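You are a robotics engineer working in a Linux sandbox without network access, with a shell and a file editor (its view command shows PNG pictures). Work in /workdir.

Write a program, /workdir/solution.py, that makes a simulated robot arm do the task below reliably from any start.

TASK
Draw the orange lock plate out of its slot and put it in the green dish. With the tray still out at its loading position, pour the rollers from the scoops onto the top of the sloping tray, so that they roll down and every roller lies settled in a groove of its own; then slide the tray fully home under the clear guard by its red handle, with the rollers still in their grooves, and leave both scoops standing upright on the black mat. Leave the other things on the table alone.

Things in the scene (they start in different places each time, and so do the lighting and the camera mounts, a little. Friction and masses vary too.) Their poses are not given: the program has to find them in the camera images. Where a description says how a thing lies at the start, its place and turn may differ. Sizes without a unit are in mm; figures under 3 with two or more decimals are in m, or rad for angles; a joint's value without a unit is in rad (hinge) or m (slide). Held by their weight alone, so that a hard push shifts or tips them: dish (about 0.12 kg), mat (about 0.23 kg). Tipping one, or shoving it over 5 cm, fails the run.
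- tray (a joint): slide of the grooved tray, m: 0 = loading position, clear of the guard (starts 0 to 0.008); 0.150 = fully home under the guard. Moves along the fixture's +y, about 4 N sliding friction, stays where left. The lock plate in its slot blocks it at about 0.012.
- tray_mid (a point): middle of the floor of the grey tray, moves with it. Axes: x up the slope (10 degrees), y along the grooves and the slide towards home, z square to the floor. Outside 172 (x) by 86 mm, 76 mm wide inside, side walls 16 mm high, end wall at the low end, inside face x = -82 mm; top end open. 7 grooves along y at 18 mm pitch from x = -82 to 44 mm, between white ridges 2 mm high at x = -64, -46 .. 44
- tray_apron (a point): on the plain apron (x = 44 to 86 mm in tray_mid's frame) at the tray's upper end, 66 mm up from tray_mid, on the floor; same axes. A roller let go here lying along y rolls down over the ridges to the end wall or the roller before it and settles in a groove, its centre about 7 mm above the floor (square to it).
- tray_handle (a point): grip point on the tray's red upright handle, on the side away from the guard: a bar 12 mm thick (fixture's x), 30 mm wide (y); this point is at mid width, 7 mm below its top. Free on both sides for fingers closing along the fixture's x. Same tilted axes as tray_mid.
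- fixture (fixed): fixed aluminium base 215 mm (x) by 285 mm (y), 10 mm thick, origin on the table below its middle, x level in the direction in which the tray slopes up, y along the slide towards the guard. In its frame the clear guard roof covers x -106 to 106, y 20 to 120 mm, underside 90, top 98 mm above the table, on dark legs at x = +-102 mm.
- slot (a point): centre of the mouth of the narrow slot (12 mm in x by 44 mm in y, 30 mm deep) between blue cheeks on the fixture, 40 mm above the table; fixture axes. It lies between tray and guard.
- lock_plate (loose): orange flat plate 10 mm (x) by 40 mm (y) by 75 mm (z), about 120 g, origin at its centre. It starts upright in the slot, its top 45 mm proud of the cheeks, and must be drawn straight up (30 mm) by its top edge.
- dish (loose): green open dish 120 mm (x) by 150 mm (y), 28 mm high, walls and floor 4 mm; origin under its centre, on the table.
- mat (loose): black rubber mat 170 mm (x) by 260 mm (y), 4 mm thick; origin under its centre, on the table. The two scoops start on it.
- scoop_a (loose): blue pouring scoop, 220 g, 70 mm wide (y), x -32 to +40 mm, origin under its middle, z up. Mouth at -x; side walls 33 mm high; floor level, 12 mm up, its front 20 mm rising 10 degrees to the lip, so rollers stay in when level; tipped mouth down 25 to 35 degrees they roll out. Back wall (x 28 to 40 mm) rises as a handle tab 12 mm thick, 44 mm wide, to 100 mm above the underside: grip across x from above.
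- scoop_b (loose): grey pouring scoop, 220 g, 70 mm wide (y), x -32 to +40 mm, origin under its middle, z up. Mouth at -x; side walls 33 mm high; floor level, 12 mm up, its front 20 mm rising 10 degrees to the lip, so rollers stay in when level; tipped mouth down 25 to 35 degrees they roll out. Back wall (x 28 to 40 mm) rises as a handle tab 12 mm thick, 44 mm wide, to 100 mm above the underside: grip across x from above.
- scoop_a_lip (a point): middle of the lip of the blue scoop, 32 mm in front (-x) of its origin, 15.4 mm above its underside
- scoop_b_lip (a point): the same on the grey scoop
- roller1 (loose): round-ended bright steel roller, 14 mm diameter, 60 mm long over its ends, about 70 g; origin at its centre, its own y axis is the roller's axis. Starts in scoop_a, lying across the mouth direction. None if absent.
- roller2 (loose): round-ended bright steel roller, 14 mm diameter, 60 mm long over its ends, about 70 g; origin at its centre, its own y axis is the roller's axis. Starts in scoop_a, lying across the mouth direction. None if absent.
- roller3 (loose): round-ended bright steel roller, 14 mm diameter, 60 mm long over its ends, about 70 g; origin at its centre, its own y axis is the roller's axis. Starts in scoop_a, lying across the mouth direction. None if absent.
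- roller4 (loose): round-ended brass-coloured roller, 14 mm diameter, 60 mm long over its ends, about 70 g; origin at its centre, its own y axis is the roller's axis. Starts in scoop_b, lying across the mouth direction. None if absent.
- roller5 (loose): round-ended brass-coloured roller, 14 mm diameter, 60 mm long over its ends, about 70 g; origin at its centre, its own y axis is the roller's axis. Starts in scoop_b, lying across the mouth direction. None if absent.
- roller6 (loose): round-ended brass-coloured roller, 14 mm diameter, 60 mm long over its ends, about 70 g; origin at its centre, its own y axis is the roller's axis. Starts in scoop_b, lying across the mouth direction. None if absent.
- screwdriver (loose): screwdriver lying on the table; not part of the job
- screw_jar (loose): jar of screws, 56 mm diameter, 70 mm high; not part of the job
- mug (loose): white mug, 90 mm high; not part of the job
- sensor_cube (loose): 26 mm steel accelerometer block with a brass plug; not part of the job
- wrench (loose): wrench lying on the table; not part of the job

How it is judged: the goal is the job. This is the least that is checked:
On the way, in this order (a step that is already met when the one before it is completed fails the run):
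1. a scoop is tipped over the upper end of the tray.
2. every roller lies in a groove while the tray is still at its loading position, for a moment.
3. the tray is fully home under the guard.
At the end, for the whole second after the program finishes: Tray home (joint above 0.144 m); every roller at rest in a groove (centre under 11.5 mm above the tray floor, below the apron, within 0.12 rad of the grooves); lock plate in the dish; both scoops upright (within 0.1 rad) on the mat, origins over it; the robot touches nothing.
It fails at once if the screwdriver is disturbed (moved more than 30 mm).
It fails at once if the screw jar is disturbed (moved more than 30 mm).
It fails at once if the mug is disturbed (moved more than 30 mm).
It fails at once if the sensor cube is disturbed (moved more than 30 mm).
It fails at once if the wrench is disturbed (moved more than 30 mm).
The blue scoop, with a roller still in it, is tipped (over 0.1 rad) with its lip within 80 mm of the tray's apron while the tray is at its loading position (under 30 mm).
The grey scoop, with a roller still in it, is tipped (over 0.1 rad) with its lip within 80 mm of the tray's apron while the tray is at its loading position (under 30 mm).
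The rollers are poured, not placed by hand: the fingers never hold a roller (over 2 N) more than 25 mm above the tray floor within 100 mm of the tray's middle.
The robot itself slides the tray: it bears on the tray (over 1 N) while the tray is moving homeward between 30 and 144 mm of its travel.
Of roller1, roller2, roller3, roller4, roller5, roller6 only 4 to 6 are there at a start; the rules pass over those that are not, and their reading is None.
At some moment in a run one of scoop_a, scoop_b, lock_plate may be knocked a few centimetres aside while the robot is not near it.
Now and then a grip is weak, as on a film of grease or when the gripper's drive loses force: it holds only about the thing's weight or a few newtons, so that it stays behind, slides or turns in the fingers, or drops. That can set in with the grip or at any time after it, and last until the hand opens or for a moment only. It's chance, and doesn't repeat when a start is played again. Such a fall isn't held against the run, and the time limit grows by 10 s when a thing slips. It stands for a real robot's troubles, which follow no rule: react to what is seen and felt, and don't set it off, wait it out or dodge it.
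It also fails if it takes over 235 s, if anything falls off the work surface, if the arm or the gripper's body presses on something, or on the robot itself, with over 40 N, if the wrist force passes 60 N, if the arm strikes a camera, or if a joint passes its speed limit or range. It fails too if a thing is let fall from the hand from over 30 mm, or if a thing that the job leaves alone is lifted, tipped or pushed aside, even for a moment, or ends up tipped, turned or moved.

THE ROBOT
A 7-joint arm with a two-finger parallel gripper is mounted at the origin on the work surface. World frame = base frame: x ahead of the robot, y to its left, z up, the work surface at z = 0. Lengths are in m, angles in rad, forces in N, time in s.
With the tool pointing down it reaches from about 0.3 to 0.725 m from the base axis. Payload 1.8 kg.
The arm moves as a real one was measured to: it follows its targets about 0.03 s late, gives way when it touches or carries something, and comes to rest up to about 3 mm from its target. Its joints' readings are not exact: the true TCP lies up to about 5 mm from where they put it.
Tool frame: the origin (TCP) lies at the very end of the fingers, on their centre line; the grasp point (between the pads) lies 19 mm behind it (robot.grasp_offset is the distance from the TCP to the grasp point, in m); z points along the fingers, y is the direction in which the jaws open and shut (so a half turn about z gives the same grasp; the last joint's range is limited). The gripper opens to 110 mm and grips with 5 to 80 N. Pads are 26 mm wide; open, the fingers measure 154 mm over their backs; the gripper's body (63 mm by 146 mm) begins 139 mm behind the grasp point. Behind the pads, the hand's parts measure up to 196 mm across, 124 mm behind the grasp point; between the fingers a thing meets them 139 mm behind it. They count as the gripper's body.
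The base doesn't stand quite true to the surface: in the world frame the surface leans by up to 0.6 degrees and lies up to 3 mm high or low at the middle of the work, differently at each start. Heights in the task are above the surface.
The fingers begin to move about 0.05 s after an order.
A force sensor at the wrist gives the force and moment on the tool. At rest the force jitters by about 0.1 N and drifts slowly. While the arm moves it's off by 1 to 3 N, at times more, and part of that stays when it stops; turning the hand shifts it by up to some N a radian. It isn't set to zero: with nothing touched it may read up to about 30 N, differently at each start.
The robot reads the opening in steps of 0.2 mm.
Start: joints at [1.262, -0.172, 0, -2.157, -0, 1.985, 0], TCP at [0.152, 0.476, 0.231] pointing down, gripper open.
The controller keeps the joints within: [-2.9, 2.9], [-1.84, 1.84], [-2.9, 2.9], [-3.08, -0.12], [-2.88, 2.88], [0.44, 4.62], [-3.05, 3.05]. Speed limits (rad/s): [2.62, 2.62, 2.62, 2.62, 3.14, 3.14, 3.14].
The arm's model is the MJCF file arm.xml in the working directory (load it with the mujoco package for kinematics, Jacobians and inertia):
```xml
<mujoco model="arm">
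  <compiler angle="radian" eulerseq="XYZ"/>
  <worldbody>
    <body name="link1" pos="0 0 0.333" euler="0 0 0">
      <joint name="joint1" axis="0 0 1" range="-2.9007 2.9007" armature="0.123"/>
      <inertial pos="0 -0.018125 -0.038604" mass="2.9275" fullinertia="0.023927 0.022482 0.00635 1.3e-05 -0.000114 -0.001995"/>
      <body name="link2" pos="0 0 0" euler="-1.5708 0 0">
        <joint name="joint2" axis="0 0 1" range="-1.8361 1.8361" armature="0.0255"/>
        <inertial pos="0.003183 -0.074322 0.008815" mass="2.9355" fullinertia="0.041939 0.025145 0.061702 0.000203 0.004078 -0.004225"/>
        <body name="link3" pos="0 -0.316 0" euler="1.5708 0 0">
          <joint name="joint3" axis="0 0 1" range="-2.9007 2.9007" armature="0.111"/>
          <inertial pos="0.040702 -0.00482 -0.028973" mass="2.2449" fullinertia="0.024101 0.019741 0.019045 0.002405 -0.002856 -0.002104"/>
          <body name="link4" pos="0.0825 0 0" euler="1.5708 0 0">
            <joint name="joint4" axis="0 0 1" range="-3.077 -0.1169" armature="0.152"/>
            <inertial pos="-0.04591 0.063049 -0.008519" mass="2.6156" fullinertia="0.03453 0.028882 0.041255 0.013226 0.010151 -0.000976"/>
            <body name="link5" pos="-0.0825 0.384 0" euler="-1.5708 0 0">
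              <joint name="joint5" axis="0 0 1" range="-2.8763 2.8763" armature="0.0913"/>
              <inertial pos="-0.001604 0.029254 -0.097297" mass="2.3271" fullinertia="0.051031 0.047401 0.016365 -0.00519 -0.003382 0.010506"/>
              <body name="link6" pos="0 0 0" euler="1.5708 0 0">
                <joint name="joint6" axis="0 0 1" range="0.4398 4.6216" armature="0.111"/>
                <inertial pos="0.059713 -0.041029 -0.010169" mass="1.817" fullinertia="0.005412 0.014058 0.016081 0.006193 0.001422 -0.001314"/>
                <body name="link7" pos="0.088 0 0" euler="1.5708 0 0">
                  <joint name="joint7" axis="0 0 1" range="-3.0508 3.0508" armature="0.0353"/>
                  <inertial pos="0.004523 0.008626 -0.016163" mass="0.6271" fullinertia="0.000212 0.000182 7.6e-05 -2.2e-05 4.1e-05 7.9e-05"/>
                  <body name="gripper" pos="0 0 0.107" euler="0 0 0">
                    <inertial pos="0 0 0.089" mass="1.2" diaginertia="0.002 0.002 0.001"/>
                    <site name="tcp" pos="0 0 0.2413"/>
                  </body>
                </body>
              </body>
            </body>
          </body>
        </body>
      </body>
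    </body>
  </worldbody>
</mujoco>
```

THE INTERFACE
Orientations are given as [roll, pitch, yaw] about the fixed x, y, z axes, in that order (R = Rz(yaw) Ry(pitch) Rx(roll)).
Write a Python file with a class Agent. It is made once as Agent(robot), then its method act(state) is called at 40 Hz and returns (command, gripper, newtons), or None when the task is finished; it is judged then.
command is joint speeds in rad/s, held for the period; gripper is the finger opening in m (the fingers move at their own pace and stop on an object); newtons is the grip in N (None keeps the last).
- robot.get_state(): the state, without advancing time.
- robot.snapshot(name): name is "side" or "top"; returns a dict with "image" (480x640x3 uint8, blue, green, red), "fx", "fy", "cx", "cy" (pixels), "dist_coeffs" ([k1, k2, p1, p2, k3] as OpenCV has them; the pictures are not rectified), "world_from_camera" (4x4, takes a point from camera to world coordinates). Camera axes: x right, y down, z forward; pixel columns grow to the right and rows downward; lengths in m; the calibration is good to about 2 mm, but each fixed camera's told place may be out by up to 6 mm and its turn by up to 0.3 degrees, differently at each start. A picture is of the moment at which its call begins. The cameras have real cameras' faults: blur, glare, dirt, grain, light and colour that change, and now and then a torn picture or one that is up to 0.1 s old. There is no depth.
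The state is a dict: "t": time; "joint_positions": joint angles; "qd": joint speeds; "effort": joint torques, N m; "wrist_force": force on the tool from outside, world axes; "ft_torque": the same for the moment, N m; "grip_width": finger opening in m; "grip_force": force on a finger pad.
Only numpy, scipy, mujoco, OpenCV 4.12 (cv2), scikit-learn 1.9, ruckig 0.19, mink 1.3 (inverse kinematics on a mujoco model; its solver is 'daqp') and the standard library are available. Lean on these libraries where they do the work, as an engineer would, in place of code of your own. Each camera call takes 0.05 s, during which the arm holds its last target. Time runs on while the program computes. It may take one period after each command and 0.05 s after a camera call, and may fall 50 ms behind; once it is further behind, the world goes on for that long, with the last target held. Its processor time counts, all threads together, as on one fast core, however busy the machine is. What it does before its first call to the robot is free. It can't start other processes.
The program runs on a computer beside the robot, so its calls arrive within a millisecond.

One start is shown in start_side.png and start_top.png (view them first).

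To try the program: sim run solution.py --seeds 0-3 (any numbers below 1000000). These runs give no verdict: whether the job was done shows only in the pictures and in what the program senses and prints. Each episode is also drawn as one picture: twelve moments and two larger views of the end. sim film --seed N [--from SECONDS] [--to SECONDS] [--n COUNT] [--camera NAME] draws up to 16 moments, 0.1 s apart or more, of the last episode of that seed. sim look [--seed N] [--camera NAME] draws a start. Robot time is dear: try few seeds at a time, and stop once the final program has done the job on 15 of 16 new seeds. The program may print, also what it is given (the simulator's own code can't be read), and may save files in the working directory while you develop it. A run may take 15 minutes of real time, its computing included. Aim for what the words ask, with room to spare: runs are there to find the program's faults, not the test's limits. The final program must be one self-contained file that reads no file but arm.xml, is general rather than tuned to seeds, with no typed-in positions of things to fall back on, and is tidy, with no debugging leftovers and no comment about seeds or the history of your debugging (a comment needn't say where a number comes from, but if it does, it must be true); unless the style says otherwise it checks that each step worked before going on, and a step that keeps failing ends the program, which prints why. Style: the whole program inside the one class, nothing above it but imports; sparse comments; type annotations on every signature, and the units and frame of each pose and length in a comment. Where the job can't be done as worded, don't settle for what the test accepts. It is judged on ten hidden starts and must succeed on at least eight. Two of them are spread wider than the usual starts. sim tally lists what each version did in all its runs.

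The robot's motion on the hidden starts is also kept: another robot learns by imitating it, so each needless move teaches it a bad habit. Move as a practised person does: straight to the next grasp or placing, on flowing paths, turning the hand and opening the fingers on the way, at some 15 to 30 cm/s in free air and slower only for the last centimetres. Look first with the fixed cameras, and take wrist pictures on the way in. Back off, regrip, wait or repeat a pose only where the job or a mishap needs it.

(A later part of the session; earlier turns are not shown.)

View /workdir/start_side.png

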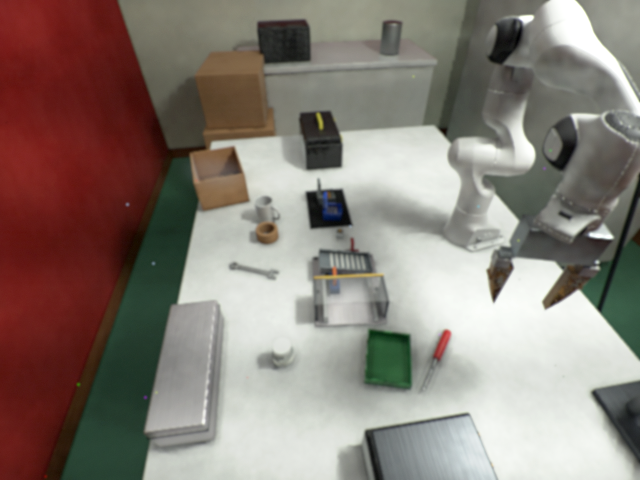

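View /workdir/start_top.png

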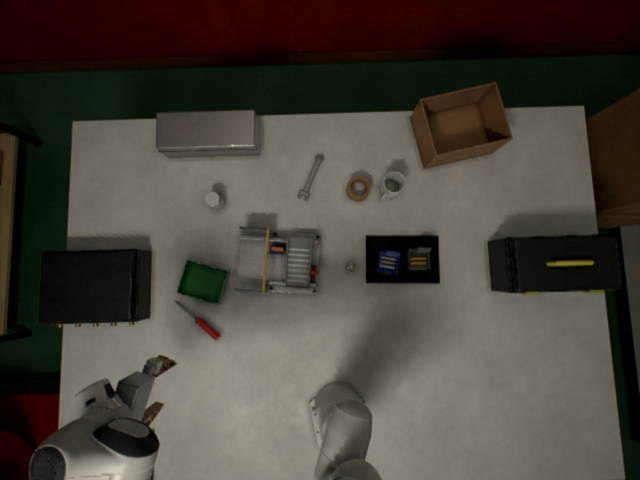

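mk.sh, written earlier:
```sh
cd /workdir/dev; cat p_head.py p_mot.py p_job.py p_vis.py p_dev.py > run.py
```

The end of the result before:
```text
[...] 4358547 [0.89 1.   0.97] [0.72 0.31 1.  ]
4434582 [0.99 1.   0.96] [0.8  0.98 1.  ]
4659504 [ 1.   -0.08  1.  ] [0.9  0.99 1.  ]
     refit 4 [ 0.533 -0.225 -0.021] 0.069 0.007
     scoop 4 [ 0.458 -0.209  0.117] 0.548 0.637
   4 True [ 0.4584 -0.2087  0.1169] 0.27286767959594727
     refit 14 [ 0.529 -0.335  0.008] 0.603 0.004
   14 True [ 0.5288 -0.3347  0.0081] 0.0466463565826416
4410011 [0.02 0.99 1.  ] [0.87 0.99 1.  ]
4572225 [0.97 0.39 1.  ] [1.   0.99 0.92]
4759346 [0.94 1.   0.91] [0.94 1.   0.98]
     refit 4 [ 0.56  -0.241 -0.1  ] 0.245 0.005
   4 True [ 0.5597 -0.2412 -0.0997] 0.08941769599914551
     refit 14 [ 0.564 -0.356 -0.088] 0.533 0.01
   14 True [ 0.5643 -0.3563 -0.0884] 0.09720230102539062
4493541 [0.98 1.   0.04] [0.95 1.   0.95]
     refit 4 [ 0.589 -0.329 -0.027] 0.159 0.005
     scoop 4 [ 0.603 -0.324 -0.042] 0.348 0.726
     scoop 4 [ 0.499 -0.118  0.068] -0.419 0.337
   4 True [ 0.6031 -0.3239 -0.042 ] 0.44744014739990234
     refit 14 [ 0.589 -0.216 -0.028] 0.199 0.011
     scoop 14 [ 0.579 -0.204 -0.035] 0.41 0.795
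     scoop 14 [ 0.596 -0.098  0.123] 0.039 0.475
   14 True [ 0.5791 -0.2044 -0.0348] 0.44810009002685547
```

```bash
cd /workdir/dev; cat mk.sh; wc -l p_*.py; cat p_head.py p_mot.py p_job.py
```

```bash
cd /workdir/dev; cat p_vis.py p_dev.py; cat tv.py tv2.py looks.py
```

```text
cd /workdir/dev; cat p_head.py p_mot.py p_job.py p_vis.py p_dev.py > run.py
   30 p_dev.py
   70 p_head.py
  345 p_job.py
  261 p_mot.py
  437 p_vis.py
 1143 total
import time
from collections import deque
from collections.abc import Callable, Generator, Sequence
from typing import Any

import cv2
import mink
import mujoco
import numpy as np
import ruckig
from scipy.ndimage import gaussian_filter1d
from scipy.signal import find_peaks
from scipy.spatial.transform import Rotation


class Agent:
    """Unlocks the tray, pours both scoops of rollers into it and slides it home.

    A pose is [x, y, z, roll, pitch, yaw] in m and rad, in the world frame unless noted.
    The hand frame has z up the fingers and x along the jaws, so that it is parallel to
    the frame of the scoop, plate or handle being gripped.
    """

    Steps = Generator[None, None, Any]  # a coroutine that yields once a control period
    View = dict[str, Any]  # a snapshot with a white-balanced float image
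    Parts = list[tuple[int, np.ndarray]]  # boxes, back to front: (paint, 8 world corners in m)

    class Failed(Exception):
        """The job cannot go on."""

    class Mishap(Exception):
        """The step went wrong and can be tried again."""

    DT = 0.025  # s
    SWAY = 16  # periods; averaging a move over one swing of the arm keeps it from ringing
    TOOL = np.array([[0, 1, 0], [1, 0, 0], [0, 0, -1.0]])  # the tool's axes in the hand frame
    SLOPE = np.radians(10)

    WORK_AREA = np.array([[x, y, 0.0] for x in (0.3, 0.72) for y in (-0.45, 0.5)])  # world, m

    # Fixture frame, m; measured from pictures.
    TRAY_MID = np.array([0.0, -0.089, 0.045])  # at the loading position
    HANDLE_TOP = np.array([-0.030, -0.147, 0.093])  # at the loading position
    PLATE_TOP = np.array([0.0405, -0.013, 0.085])
    TRAVEL = 0.150
    PLATE = np.array([0.010, 0.040, 0.075])  # its size

    # Scoop frame, m.
    TOE = np.array([-0.032, 0.0, 0.0])  # middle of the bottom edge under the lip
    HOLD = np.array([0.034, 0.0, 0.046])  # where the TCP goes on the tab

    MAT_TOP = 0.004  # m above the table
    MAT_INNER = (0.062, 0.11)  # half size (m) of the part of the mat on which a scoop stands safely
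    CARRY = 0.116  # world z (m) of a carried thing's underside: above tabs, guard and mug
    RIDGES = np.arange(-0.064, 0.045, 0.018)  # tray x, m
    DOWN = np.array([0.0, 0.0, -1.0])

    # Paints of the model boxes and their rough colours (blue, green, red; table = 1).
    (TABLE, BASE, SCREW, RED, GREY, RIDGE, WALL, NEAR_WALL, CHEEK, ORANGE, LEG, YELLOW, GREEN,
     BLACK, BLUE, TAB, STRIPE) = range(17)
    COLOURS = {TABLE: (1, 1, 1), BASE: (.75, .75, .75), SCREW: (.1, .1, .1), RED: (.2, .2, .7),
               GREY: (.5, .5, .5), RIDGE: (1.05, 1.05, 1.05), WALL: (.6, .6, .6),
               NEAR_WALL: (.6, .6, .6), CHEEK: (.45, .2, .15), ORANGE: (.35, .55, 1.1),
               LEG: (.45, .45, .45), YELLOW: (.45, .85, 1.1), GREEN: (.3, .65, .25),
               BLACK: (.1, .1, .1), BLUE: (.7, .3, .15)}
    # Colour to (brightness, red - green, yellow - blue).
    OPPONENT = np.float32([[.33, .33, .33], [0, -1.2, 1.2], [-1, .5, .5]]).T
    CORNERS = np.array([[i, j, k] for i in (0, 1) for j in (0, 1) for k in (0, 1)])
    FACES = np.array([[0, 1, 3, 2], [4, 6, 7, 5], [0, 4, 5, 1], [2, 3, 7, 6], [0, 2, 6, 4],
                      [1, 5, 7, 3]])

    # ---------------------------------------------------------------------- loop

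    def __init__(self, robot: Any) -> None:
        cv2.setNumThreads(1)
        self.model = mujoco.MjModel.from_xml_path("arm.xml")
        self.sensed = mujoco.MjData(self.model)
        self.planned = mink.Configuration(self.model)
        self.reach_task = mink.FrameTask("tcp", "site", position_cost=1.0, orientation_cost=0.3, lm_damping=0.01)
        self.posture_task = mink.PostureTask(self.model, cost=[0, 0, 0.005, 0, 0, 0, 0])
        self.posture_task.set_target(np.zeros(7))
        self.model.jnt_range[3, 1] = -0.6  # keeps the elbow short of straight
        self.limits = [mink.ConfigurationLimit(self.model, min_distance_from_limits=0.03),
                       mink.VelocityLimit(self.model, {f"joint{i}": 1.0 for i in range(1, 8)})]
        self.robot = robot
        self.state = robot.get_state()
        self.planned.update(self.state["joint_positions"])
        self.history = deque([self.planned.q] * 3, maxlen=3)  # planned joint angles, newest last
        self.trim = np.zeros(7)  # rad; makes up for sag and friction
        self.trimming = True
        self.tip = np.zeros(3)  # the point that moves are planned for, m from the TCP in the hand frame
        self.loading: deque[np.ndarray] = deque(maxlen=20)  # wrist force (N) and moment (N m), world axes
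        self.opening, self.squeeze = float(self.state["grip_width"]), 40.0  # m, N
        self.held = 0.0  # m; width of the thing in the fingers
        self.weak = 0  # periods for which the grip has been weak
        self.sense()
        self.origin = self.hand()  # planned pose of the tip, without the moves under way
        self.moves: list[tuple[int, np.ndarray, np.ndarray]] = []  # start, progress per period, change of pose
        self.clock = 0  # control periods
        self.bias = np.zeros(3)  # from what the top camera says to where the arm finds it; world, m
        self.unloaded = self.force(1)
        self.bumped = -1000  # period of the last bump
        self.dropped = False
        self.scoops: dict[int, np.ndarray] = {}  # where each was last: world [x, y (m), yaw (rad)]
        self.lost: set[int] = set()  # scoops that are no longer there
        self.loads: dict[int, int] = {}  # rollers in each scoop
        self.background: Agent.Steps | None = None
        self.script = self.job()

    def act(self, state: dict[str, Any]) -> tuple[np.ndarray, float, float] | None:
        self.state, self.began = state, time.process_time()
        self.sense()
        try:
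            next(self.script)
            command = self.drive()
            if self.background and next(self.background, "ended"):
                self.background = None
        except StopIteration:
            return None
        except self.Failed as reason:
            print(f"Stopped: {reason}.")
            return None
        return command, self.opening, self.squeeze

    def breathe(self) -> Steps:
        """Spreads a long computation over control periods while the arm is moving."""
        if self.moves and time.process_time() - self.began > 0.012:
            yield

    def sense(self) -> None:
        self.sensed.qpos[:] = self.state["joint_positions"]
        mujoco.mj_kinematics(self.model, self.sensed)
        self.weak = self.weak + 1 if self.held and self.state["grip_force"] < 0.4 * self.squeeze else 0
        self.loading.append(np.r_[self.state["wrist_force"], self.state["ft_torque"]])

    def hand(self) -> np.ndarray:
        """Measured pose of the tip."""
        site = self.sensed.site("tcp")
        axes = site.xmat.reshape(3, 3) @ self.TOOL.T
        return np.r_[site.xpos + axes @ self.tip, Rotation.from_matrix(axes).as_euler("xyz")]

    def force(self, periods: int = 2) -> np.ndarray:
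        """Mean wrist force (N, world axes) over the last periods."""
        return np.mean(list(self.loading)[-periods:], axis=0)[:3]

    # -------------------------------------------------------------------- motion

    def goal(self) -> np.ndarray:
        """Where the tip will be when all moves have ended."""
        return self.origin + sum(change for _, _, change in self.moves)

    def target(self, ahead: int = 0) -> np.ndarray:
        return self.origin + sum(change * progress[np.clip(self.clock + ahead - start, 0, len(progress) - 1)]
                                 for start, progress, change in self.moves)

    def drive(self) -> np.ndarray:
        """Joint speeds (rad/s) for this period."""
        self.clock += 1
        pose = self.at(self.target(), -self.tip)
        ended = [move for move in self.moves if self.clock >= move[0] + len(move[1]) - 1]
        self.moves = [move for move in self.moves if self.clock < move[0] + len(move[1]) - 1]
        self.origin = self.origin + sum(change for _, _, change in ended)
        self.reach_task.set_target(mink.SE3.from_rotation_and_translation(
            mink.SO3.from_matrix(self.rotation(pose) @ self.TOOL), pose[:3]))
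        speed = mink.solve_ik(self.planned, [self.reach_task, self.posture_task], self.DT, "daqp",
                              damping=1e-5, limits=self.limits)
        self.planned.integrate_inplace(speed, self.DT)
        if self.trimming:
            lagging = 0.8 * self.history[-2] + 0.2 * self.history[-3]
            trim = np.clip(self.trim + 0.05 * (lagging - self.sensed.qpos), -0.02, 0.02)
            speed, self.trim = speed + (trim - self.trim) / self.DT, trim
        self.history.append(self.planned.q)
        return speed

    def go(self, pose: np.ndarray, speed: float = 0.3, overlap: float = 0.0, accel: float = 1.5,
           turn: float = 1.0) -> None:
        """Queues a straight move of the tip (m/s, m/s^2, rad/s).

        Moves add up, so one that starts `overlap` s before the last ends rounds the corner.
        """
        change = pose - self.goal()
        length = max(np.linalg.norm(change[:3]), np.abs(change[3:]).max() * speed / turn, 1e-4)
        request, path = ruckig.InputParameter(1), ruckig.Trajectory(1)
        request.current_position, request.target_position = [0.0], [1.0]
        request.max_velocity, request.max_acceleration = [speed / length], [accel / length]
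        ruckig.Ruckig(1).calculate(request, path)
        progress = [path.at_time(t)[0][0] for t in np.arange(0, path.duration + self.DT, self.DT)]
        progress = np.convolve(np.pad(progress, self.SWAY - 1, "edge"), np.ones(self.SWAY) / self.SWAY, "valid")
        self.moves.append((self.clock + round(max(self.remaining() - overlap, 0) / self.DT), progress, change))

    def remaining(self) -> float:
        """Seconds until all moves have ended."""
        return self.DT * max((start + len(progress) - 1 - self.clock for start, progress, _ in self.moves), default=0)

    def tick(self) -> Steps:
        """Lets one period pass, watching for a lost grip and for bumps."""
        yield
        if self.state["grip_width"] < self.held - 0.004:
            self.held, self.dropped = 0.0, True
            raise self.Mishap("it slipped out of the fingers")
        if np.linalg.norm(self.force() - self.unloaded) > 25 and self.clock > self.bumped + 40:
            self.bumped = self.clock
            self.origin, self.moves, self.trimming = self.hand(), [], False
            raise self.Mishap("the hand bumped into something")

    def arrive(self, early: float = 0.0) -> Steps:
        """Waits until `early` s before the moves end."""
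        while self.remaining() > early:
            yield from self.tick()

    def thought_through(self) -> Steps:
        while self.background:
            yield from self.tick()

    def halt(self) -> None:
        self.origin, self.moves = self.target(), []

    def brake(self) -> None:
        """Replaces the moves by a smooth stop."""
        periods, step = 10, self.target(1) - self.target()
        self.halt()
        self.moves = [(self.clock, 1 - np.linspace(1, 0, periods + 1) ** 2, step * periods / 2)]

    def set_tip(self, tip: np.ndarray) -> None:
        """Plans further moves for another point (m from the TCP, hand frame); call at rest."""
        self.origin, self.tip = self.at(self.origin, tip - self.tip), np.array(tip, float)

    def corrected(self, pose: np.ndarray) -> np.ndarray:
        """A pose seen by the top camera, as the arm must be told it."""
        return pose + np.r_[self.bias, 0, 0, 0]

    @staticmethod
    def raised(pose: np.ndarray, z: float) -> np.ndarray:
        """The pose at world height z (m)."""
        return np.r_[pose[:2], z, pose[3:]]

    def feel(self, direction: np.ndarray, newtons: float, early: float, sooner: float = np.inf) -> Steps:
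        """Runs the moves until something resists along a world direction; True if it did.

        It takes `newtons` to stop the last `early` s of them, and `sooner` newtons before that.
        """
        rest, listening = self.force(8), False
        while self.moves:
            if not listening and self.remaining() <= early:
                rest, listening = self.force(3), True
            yield from self.tick()
            if (rest - self.force(1)) @ direction > (newtons if listening else sooner):
                self.halt()
                self.trimming = False
                return True
        return False

    def lower(self, pose: np.ndarray, above: float, below: float, newtons: float) -> Steps:
        """Comes down until the tip touches, slowly from `above` to `below` the pose (m); True if it did."""
        creep = 0.025
        if self.goal()[2] > pose[2] + above + 0.005:
            self.go(self.raised(pose, pose[2] + above), 0.2, 0.45)
        self.go(self.raised(pose, pose[2] - below), creep, 0.35)
        return (yield from self.feel(self.DOWN, newtons, (above + below) / creep + 0.15, 11))

    def grip(self, width: float, newtons: float) -> Steps:
        """Closes on a thing `width` m thick, giving way along the jaws."""
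        jaws, rest = self.rotation(self.origin)[:, 0], self.force(3)
        for _ in range(3):
            self.opening, self.squeeze, self.trimming = 0.0, newtons, False
            steady = 0
            for _ in range(60):
                yield
                push = (self.force(1) - rest) @ jaws
                self.origin[:3] += jaws * np.clip(0.004 * (push - np.clip(push, -1, 1)), -0.04, 0.04) * self.DT
                steady = steady + 1 if self.state["grip_force"] > 0.1 and abs(push) < 2 else 0
                if steady >= 5 or self.state["grip_width"] < 0.002:
                    break
            self.note('grip', self.state["grip_width"], self.state["grip_force"], self.force(1) - rest)
            if not width - 0.006 < self.state["grip_width"] < width + 0.004:
                raise self.Mishap("the fingers missed it")
            if self.state["grip_force"] > 0.4 * newtons:
                self.held, self.trimming = self.state["grip_width"], True
                return
            print("The grip is weak; gripping again.")
            yield from self.open_fingers(0.012)
        raise self.Mishap("the grip stays weak")

    def lift(self, pose: np.ndarray) -> Steps:
        """Starts a lift; if the grip goes weak in the first centimetre, sets the thing back and grips again."""
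        start, width = self.goal(), self.held + 0.002
        for _ in range(3):
            self.go(pose, 0.2)
            while self.hand()[2] < start[2] + 0.01 and not self.weak:
                yield from self.tick()
            if not self.weak:
                return
            print("The grip went weak; gripping again.")
            self.halt()
            self.go(start, 0.1)
< truncated lines 303-398 >
...paint, place in self.scoops.items() if paint != but
            and not self.hidden(view, self.corners(self.scoop_model(self.scoop_pose(place), paint)))])

    def move_plate(self, again: bool) -> Steps:
        """Lays the plate in the dish, taking it from the slot or from wherever it has got to."""
        found = None
        if again:
            view = yield from self.stand_aside(self.fixture[1] - 0.35)
            yield from self.thought_through()
            if (yield from self.plate_in_dish(view)):
                self.glance_at_scoops()
                return
            found = yield from self.find_plate(view)
        slot = self.at(self.level(self.fixture), self.PLATE_TOP - [0, 0.002, self.PLATE[2]])
        plate, size = found or (slot, self.PLATE)
        depth = max(size[2] - 0.030, 0.002)  # of the underside below the TCP
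        grasp = self.corrected(self.at(plate, [0, 0, depth]))
        if depth > 0.02:
            yield from self.take(grasp, size[0], 40, 0.09)
        else:
            self.opening = size[0] + 0.03
            self.go(self.raised(grasp, 0.15), 0.3, 0.45)
            if (yield from self.lower(grasp, 0.02, 0.008, 4)):
                self.go(self.at(self.hand(), [0, 0, 0.002]), 0.03)
                yield from self.arrive()
            yield from self.grip(size[0], 40)
        if not found:
            jaws = self.rotation(grasp)[:, 0]
            self.bias += jaws * ((self.hand() - grasp)[:3] @ jaws)
            self.note('bias', self.bias)
        self.set_tip([0, 0, -depth])
        yield from self.lift(self.raised(self.goal(), max(self.CARRY, plate[2] + 0.03)))
        yield from self.thought_through()
        # A plate held upright is leaned back over its lower edge, so that it sinks flat as the hand draws away.
        spot = self.corrected(self.level([*self.dish[:2], np.arctan2(self.dish[1], self.dish[0])], 0.004))
        if depth > 0.005:
            spot = self.at(spot, [size[2] / 2 - 0.002, 0, 0.004]) + [0, 0, 0, 0, -0.8, 0]
        self.go(self.raised(spot, self.goal()[2]), 0.3, 0.4, turn=0.9)
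        touched = yield from self.lower(spot, 0.012, 0.012, 3)
        self.note('dish', touched, self.hand() - spot)
        yield from self.release(0.022)
        self.glance_at_scoops()
        self.go(self.at(self.goal(), [0, 0, 0.05]), 0.15)
        self.go(self.raised(self.goal(), 0.15) * [1, 1, 1, 0, 0.5, 1], 0.3, 0.45)
        if not touched:
            raise self.Mishap("it did not touch down in the dish")

    def empty_scoop(self, paint: int, again: bool) -> Steps:
        """Pours the scoop if it is still full, and stands it on the mat."""
        yield from self.thought_through()
        if again or paint in self.lost:
            view = yield from self.stand_aside(self.fixture[1] + 0.2)
            if not (yield from self.locate_scoop(view, paint)):
                raise self.Mishap("it is not to be seen standing upright")
            if not self.loads[paint] and self.within(self.mat, self.scoops[paint], self.MAT_INNER):
                return
        yield from self.move_scoop(paint)

    def move_scoop(self, paint: int) -> Steps:
        place = self.corrected(self.scoop_pose(self.scoops[paint]))
        yield from self.take(self.at(place, self.HOLD), 0.012, 60, 0.095)
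        hold = self.rotation(place).T @ (self.hand() - place)[:3]
        self.set_tip(self.TOE - [self.HOLD[0], *hold[1:]])
        try:
            yield from self.lift(self.raised(self.goal(), self.CARRY) + [0, 0, 0, 0, 0.04, 0])  # mouth a little up
            if self.loads[paint]:
                yield from self.pour()
                self.loads[paint] = 0
                self.glance_at_scoops(but=paint)
            yield from self.stand_scoop(paint, 0.0)
        except self.Mishap:
            if self.held:
                self.brake()
                yield from self.stand_scoop(paint, 0.03)
            else:
                self.scoops[paint] = (self.at(self.hand(), -self.TOE) - np.r_[self.bias, 0, 0, 0])[[0, 1, 5]]
            raise

    def free_spot(self, paint: int) -> np.ndarray:
        """World [x, y (m), yaw (rad)] well inside the mat, near the scoop and clear of the other one."""
        spots = np.array([self.at(self.level(self.mat), [x, y, 0])[[0, 1, 5]]
                          for x in (-0.03, 0, 0.03) for y in np.linspace(-0.075, 0.075, 11)])
        cost = (np.linalg.norm(spots[:, :2] - self.mat[:2], axis=1)
                + np.linalg.norm(spots[:, :2] - self.scoops[paint][:2], axis=1) / 4)
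        for other, place in self.scoops.items():
            if other != paint:
                cost += 20 * np.maximum(0.11 - np.linalg.norm(spots[:, :2] - place[:2], axis=1), 0)
        return spots[np.argmin(cost)]

    def pour(self) -> Steps:
        """Rests the scoop's toe on the apron, between the tray's walls, and tips it slowly."""
        tray = self.corrected(self.tray_pose(self.fixture))
        toe = self.at(tray, [0.076, 0, 0])
        toe[4] = -0.05
        self.go(np.r_[toe[:2], self.CARRY, 0, 0.04, toe[5]], 0.25, 0.45, 0.7)
        while self.remaining() > 0.45:
            yield from self.tick()
            if self.weak > 4:
                raise self.Mishap("the grip is weak")
        self.go(np.r_[toe[:2], toe[2] + 0.028, 0, 0, toe[5]], 0.15, 0.45)
        side, shifts = 0.0, [0.004, -0.004, 0.008]
        goal = toe
        while True:
            touched = yield from self.lower(goal, min(self.goal()[2] - toe[2], 0.028), 0.010, 3)
            self.note('apron', touched, self.rotation(tray).T @ (self.hand() - toe)[:3])
            if touched and self.hand()[2] < toe[2] + 0.010:
                break
            if not touched or not shifts or self.hand()[2] > toe[2] + 0.024:
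                raise self.Mishap("it does not sit on the apron")
            if not side:
                # The moment about the tray's x, less that of the sideways force, tells which wall it is on.
                yield from self.tick()
                loading = np.array(self.loading)
                force, moment = (loading[-2:].mean(0) - loading[-12:-5].mean(0)).reshape(2, 3) @ self.rotation(tray)
                side = -np.copysign(1, moment[0] - 0.3 * force[1])
                self.note('wall', force, moment, side)
            goal = self.at(toe, [0, side * shifts.pop(0), 0])
            self.trimming = True
            self.go(self.raised(self.goal(), self.hand()[2] + 0.004), 0.05)
            self.go(self.raised(goal, self.goal()[2]), 0.05, 0.3)
            yield from self.arrive(0.3)
        self.trimming = True
        goal = self.raised(goal, self.hand()[2] + 0.001)
        for pitch, turn in ((-0.1, 0.15), (-0.25, 0.07), (-0.45, 0.35)):
            goal[4] = pitch
            self.go(goal, 0.03, 0.4, turn=turn)
        yield from self.arrive()

    def stand_scoop(self, paint: int, sag: float) -> Steps:
        """Puts the scoop down on the mat; it may have slid `sag` m in the fingers."""
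        for _ in range(3):
            self.trimming = True
            self.go(self.raised(self.goal(), self.CARRY + sag) * [1, 1, 1, 1, 0.6, 1], 0.2, turn=0.5)
            yield from self.thought_through()
            spot = self.free_spot(paint)
            toe = self.corrected(self.at(self.level(spot, self.MAT_TOP), self.TOE))
            self.go(self.raised(toe, self.CARRY + sag), 0.3, 0.45, 0.7 if self.loads[paint] else 1.5, 0.6)
            touched = yield from self.lower(toe, 0.012 + sag, 0.012, 4)
            self.note('mat', touched, self.hand() - toe)
            if not touched or self.hand()[2] < toe[2] + 0.026 + sag:
                break
            print("Something is in the way on the mat.")
            self.go(self.raised(self.goal(), self.CARRY + sag), 0.2)
            view = yield from self.stand_aside(self.fixture[1] + 0.15)
            yield from self.locate_scoop(view, self.BLUE + self.GREY - paint)
            sag = 0.03
        else:
            raise self.Failed("there is no room for the scoop on the mat")
        yield from self.release()
        self.go(self.raised(self.goal(), 0.145))
        self.scoops[paint] = spot
        if not touched:
            raise self.Mishap("it did not touch down on the mat")

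    def handle_grasp(self) -> np.ndarray:
        """TCP pose on the handle, leaning back from the guard, which also lets the camera see the tray."""
        pose = self.at(self.level(self.fixture), self.HANDLE_TOP + [0, self.fixture[3], -0.022])
        pose[3] = 0.5
        return self.corrected(pose)

    def go_to_handle(self) -> Steps:
        self.go(self.at(self.handle_grasp(), [0, 0, 0.06]), 0.3, 0.4)
        self.go(self.handle_grasp(), 0.15, 0.45)
        yield from self.arrive(1.2)
        self.opening = 0.04
        yield from self.arrive()

    def settle_rollers(self, again: bool) -> Steps:
        """Nudges the rollers until each has a groove of its own; ends with the fingers around the handle."""
        grooves = np.array([self.at(self.tray_pose(self.fixture), [x, 0, 0])[:3] for x in (-0.075, 0, 0.06)])
        view, at_handle = self.look("top"), False
        most = 0
        for strokes in range(5):
            if at_handle or self.hidden(view, grooves):
                yield from self.go_to_handle()
                view, at_handle = self.look("top"), True
            count, row, on_apron = self.find_rollers(view)
            most = max(most, min(count, 6))
            self.note('rollers', count, self.rollers, row, on_apron, self.hidden(view, grooves))
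            if strokes == 4 or not on_apron and row is None or self.hidden(view, grooves):
                break
            if at_handle:
                self.go(self.at(self.goal(), [0, 0, 0.06]), 0.2)
            yield from (self.clear_apron() if on_apron else self.spread(row, max(most, self.rollers)))
            at_handle = True
        if on_apron and not self.hidden(view, grooves):
            raise self.Failed("a roller stays on the apron")
        if count < self.rollers - (not self.dropped) and not self.hidden(view, grooves):
            raise self.Failed(f"only {count} of {self.rollers} rollers have reached the tray")
        if not at_handle:
            yield from self.go_to_handle()

    def enter_tray(self, x: float) -> Steps:
        """Brings the closed fingertips to just above the rollers at tray x (m); returns the tray's pose."""
        tray = self.corrected(self.tray_pose(self.fixture))
        self.go(self.raised(self.at(tray, [x, 0, 0.09]), 0.135), 0.3, 0.45)
        self.go(self.at(tray, [x, 0, 0.023]), 0.2, 0.45)
        yield from self.arrive(1.1)
        self.opening, self.squeeze = 0.0, 20.0
        yield from self.arrive()
        return tray

    def leave_tray(self) -> None:
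        self.trimming = True
        self.go(self.raised(self.goal(), 0.125), 0.15, 0.25)

    def spread(self, row: float, rollers: int) -> Steps:
        """Parts the row of touching rollers that begins at tray x `row` (m).

        The fingertips wedge in behind the third and push it, and all above it, uphill until it
        is felt to meet the next ridge; as they draw back each roller is caught by its own ridge.
        """
        groove = int(np.argmin(np.abs(self.RIDGES - 0.012 - row)))
        entry = self.RIDGES[groove] + 0.008
        beyond = 0.004 if rollers - groove >= 6 else 0.001  # six need a little more room than five
        tray = yield from self.enter_tray(entry)
        axes, rest = self.rotation(tray), self.force(4)
        self.trimming = False
        stop, pushing, met = entry + 0.017, False, False
        for tick in range(200):
            x, _, z = axes.T @ (self.hand() - tray)[:3]
            along, _, up = axes.T @ (self.force(1) - rest)
            press = up + max(-along, 0)
            pushing = pushing or press > 3.5 or z < 0.007
            if not met and along < -1.5 and x > entry + 0.005:
                stop, met = x + beyond, True
            if x > stop:
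                break
            depth = axes[:, 2] @ (self.origin - tray)[:3]
            rise = np.clip(0.008 * (press - 5.5), max(-0.025, 4 * (0.003 - depth)), 0.02)
            self.origin[:3] += axes @ [0.015 * pushing, 0, rise] * self.DT
            if tick % 3 == 0 and pushing: self.note('  sp', np.array([x * 1e3, z * 1e3, along, up]).round(1))
            yield from self.tick()
        self.note('spread', met, stop)
        self.origin[:3] -= axes[:, 0] * max(axes[:, 0] @ (self.origin - self.hand())[:3], 0)
        self.go(self.at(self.goal(), [-0.008, 0, 0.004]), 0.025)
        self.leave_tray()

    def clear_apron(self) -> Steps:
        """Pushes a roller that has stopped on the apron over the top ridge."""
        tray = yield from self.enter_tray(0.076)
        yield from self.lower(self.at(tray, [0.076, 0, 0]), 0.023, 0.008, 3)
        start = self.at(self.hand(), [0, 0, 0.004])
        self.go(start, 0.05)
        self.go(self.at(start, [-0.028, 0, 0]), 0.08, 0.2)
        self.leave_tray()

    def slide_tray(self, again: bool) -> Steps:
        if again:
            self.fixture[3] = 0.0
            self.go(self.at(self.handle_grasp(), [0, -0.03, 0.08]), 0.3, 0.4)
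            yield from self.arrive()
            self.fixture[3] = self.find_slide(self.look("top", 3))
            self.note('slide', self.fixture[3])
            yield from self.go_to_handle()
        yield from self.grip(0.012, 40)
        self.trimming = False
        start, way = self.goal(), self.TRAVEL - self.fixture[3]
        along = self.rotation(self.level(self.fixture))[:, 1]
        self.go(start + np.r_[along * max(way - 0.008, 0), 0, 0, 0], 0.15, accel=0.4)
        self.go(start + np.r_[along * (way + 0.02), 0, 0, 0], 0.025, 0.4)
        stopped = yield from self.feel(along, 6, 1.35)
        travelled = along @ (self.hand() - start)[:3]
        self.note('home', stopped, travelled, way)
        if not stopped or travelled < way - 0.008:
            raise self.Mishap("it was not felt to reach its stop")
        yield from self.release(0.03)
        self.log['home'] = self.state['t']
        self.last_view = self.look("top")
        self.go(self.at(self.goal(), [0, 0, 0.05]), 0.2)

    def check_result(self) -> Steps:
        """Withdraws the hand and puts right whatever has been knocked out of place."""
        if not (yield from self.plate_in_dish(self.last_view)):
            yield from self.attempt("Lock plate", lambda again: self.move_plate(True))
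        self.go(self.at(self.level(self.fixture), [-0.03, 0.09, 0.18]), 0.3, 0.4)
        yield from self.arrive()
        view = self.look("top")
        self.shot('end')
        for paint in self.scoops:
            yield from self.locate_scoop(view, paint)
        for paint in self.scoops:
            if paint in self.lost or not self.within(self.mat, self.scoops[paint], self.MAT_INNER):
                yield from self.attempt("Scoop", lambda again: self.empty_scoop(paint, again))
        yield from self.arrive()
        print("Done.")
```

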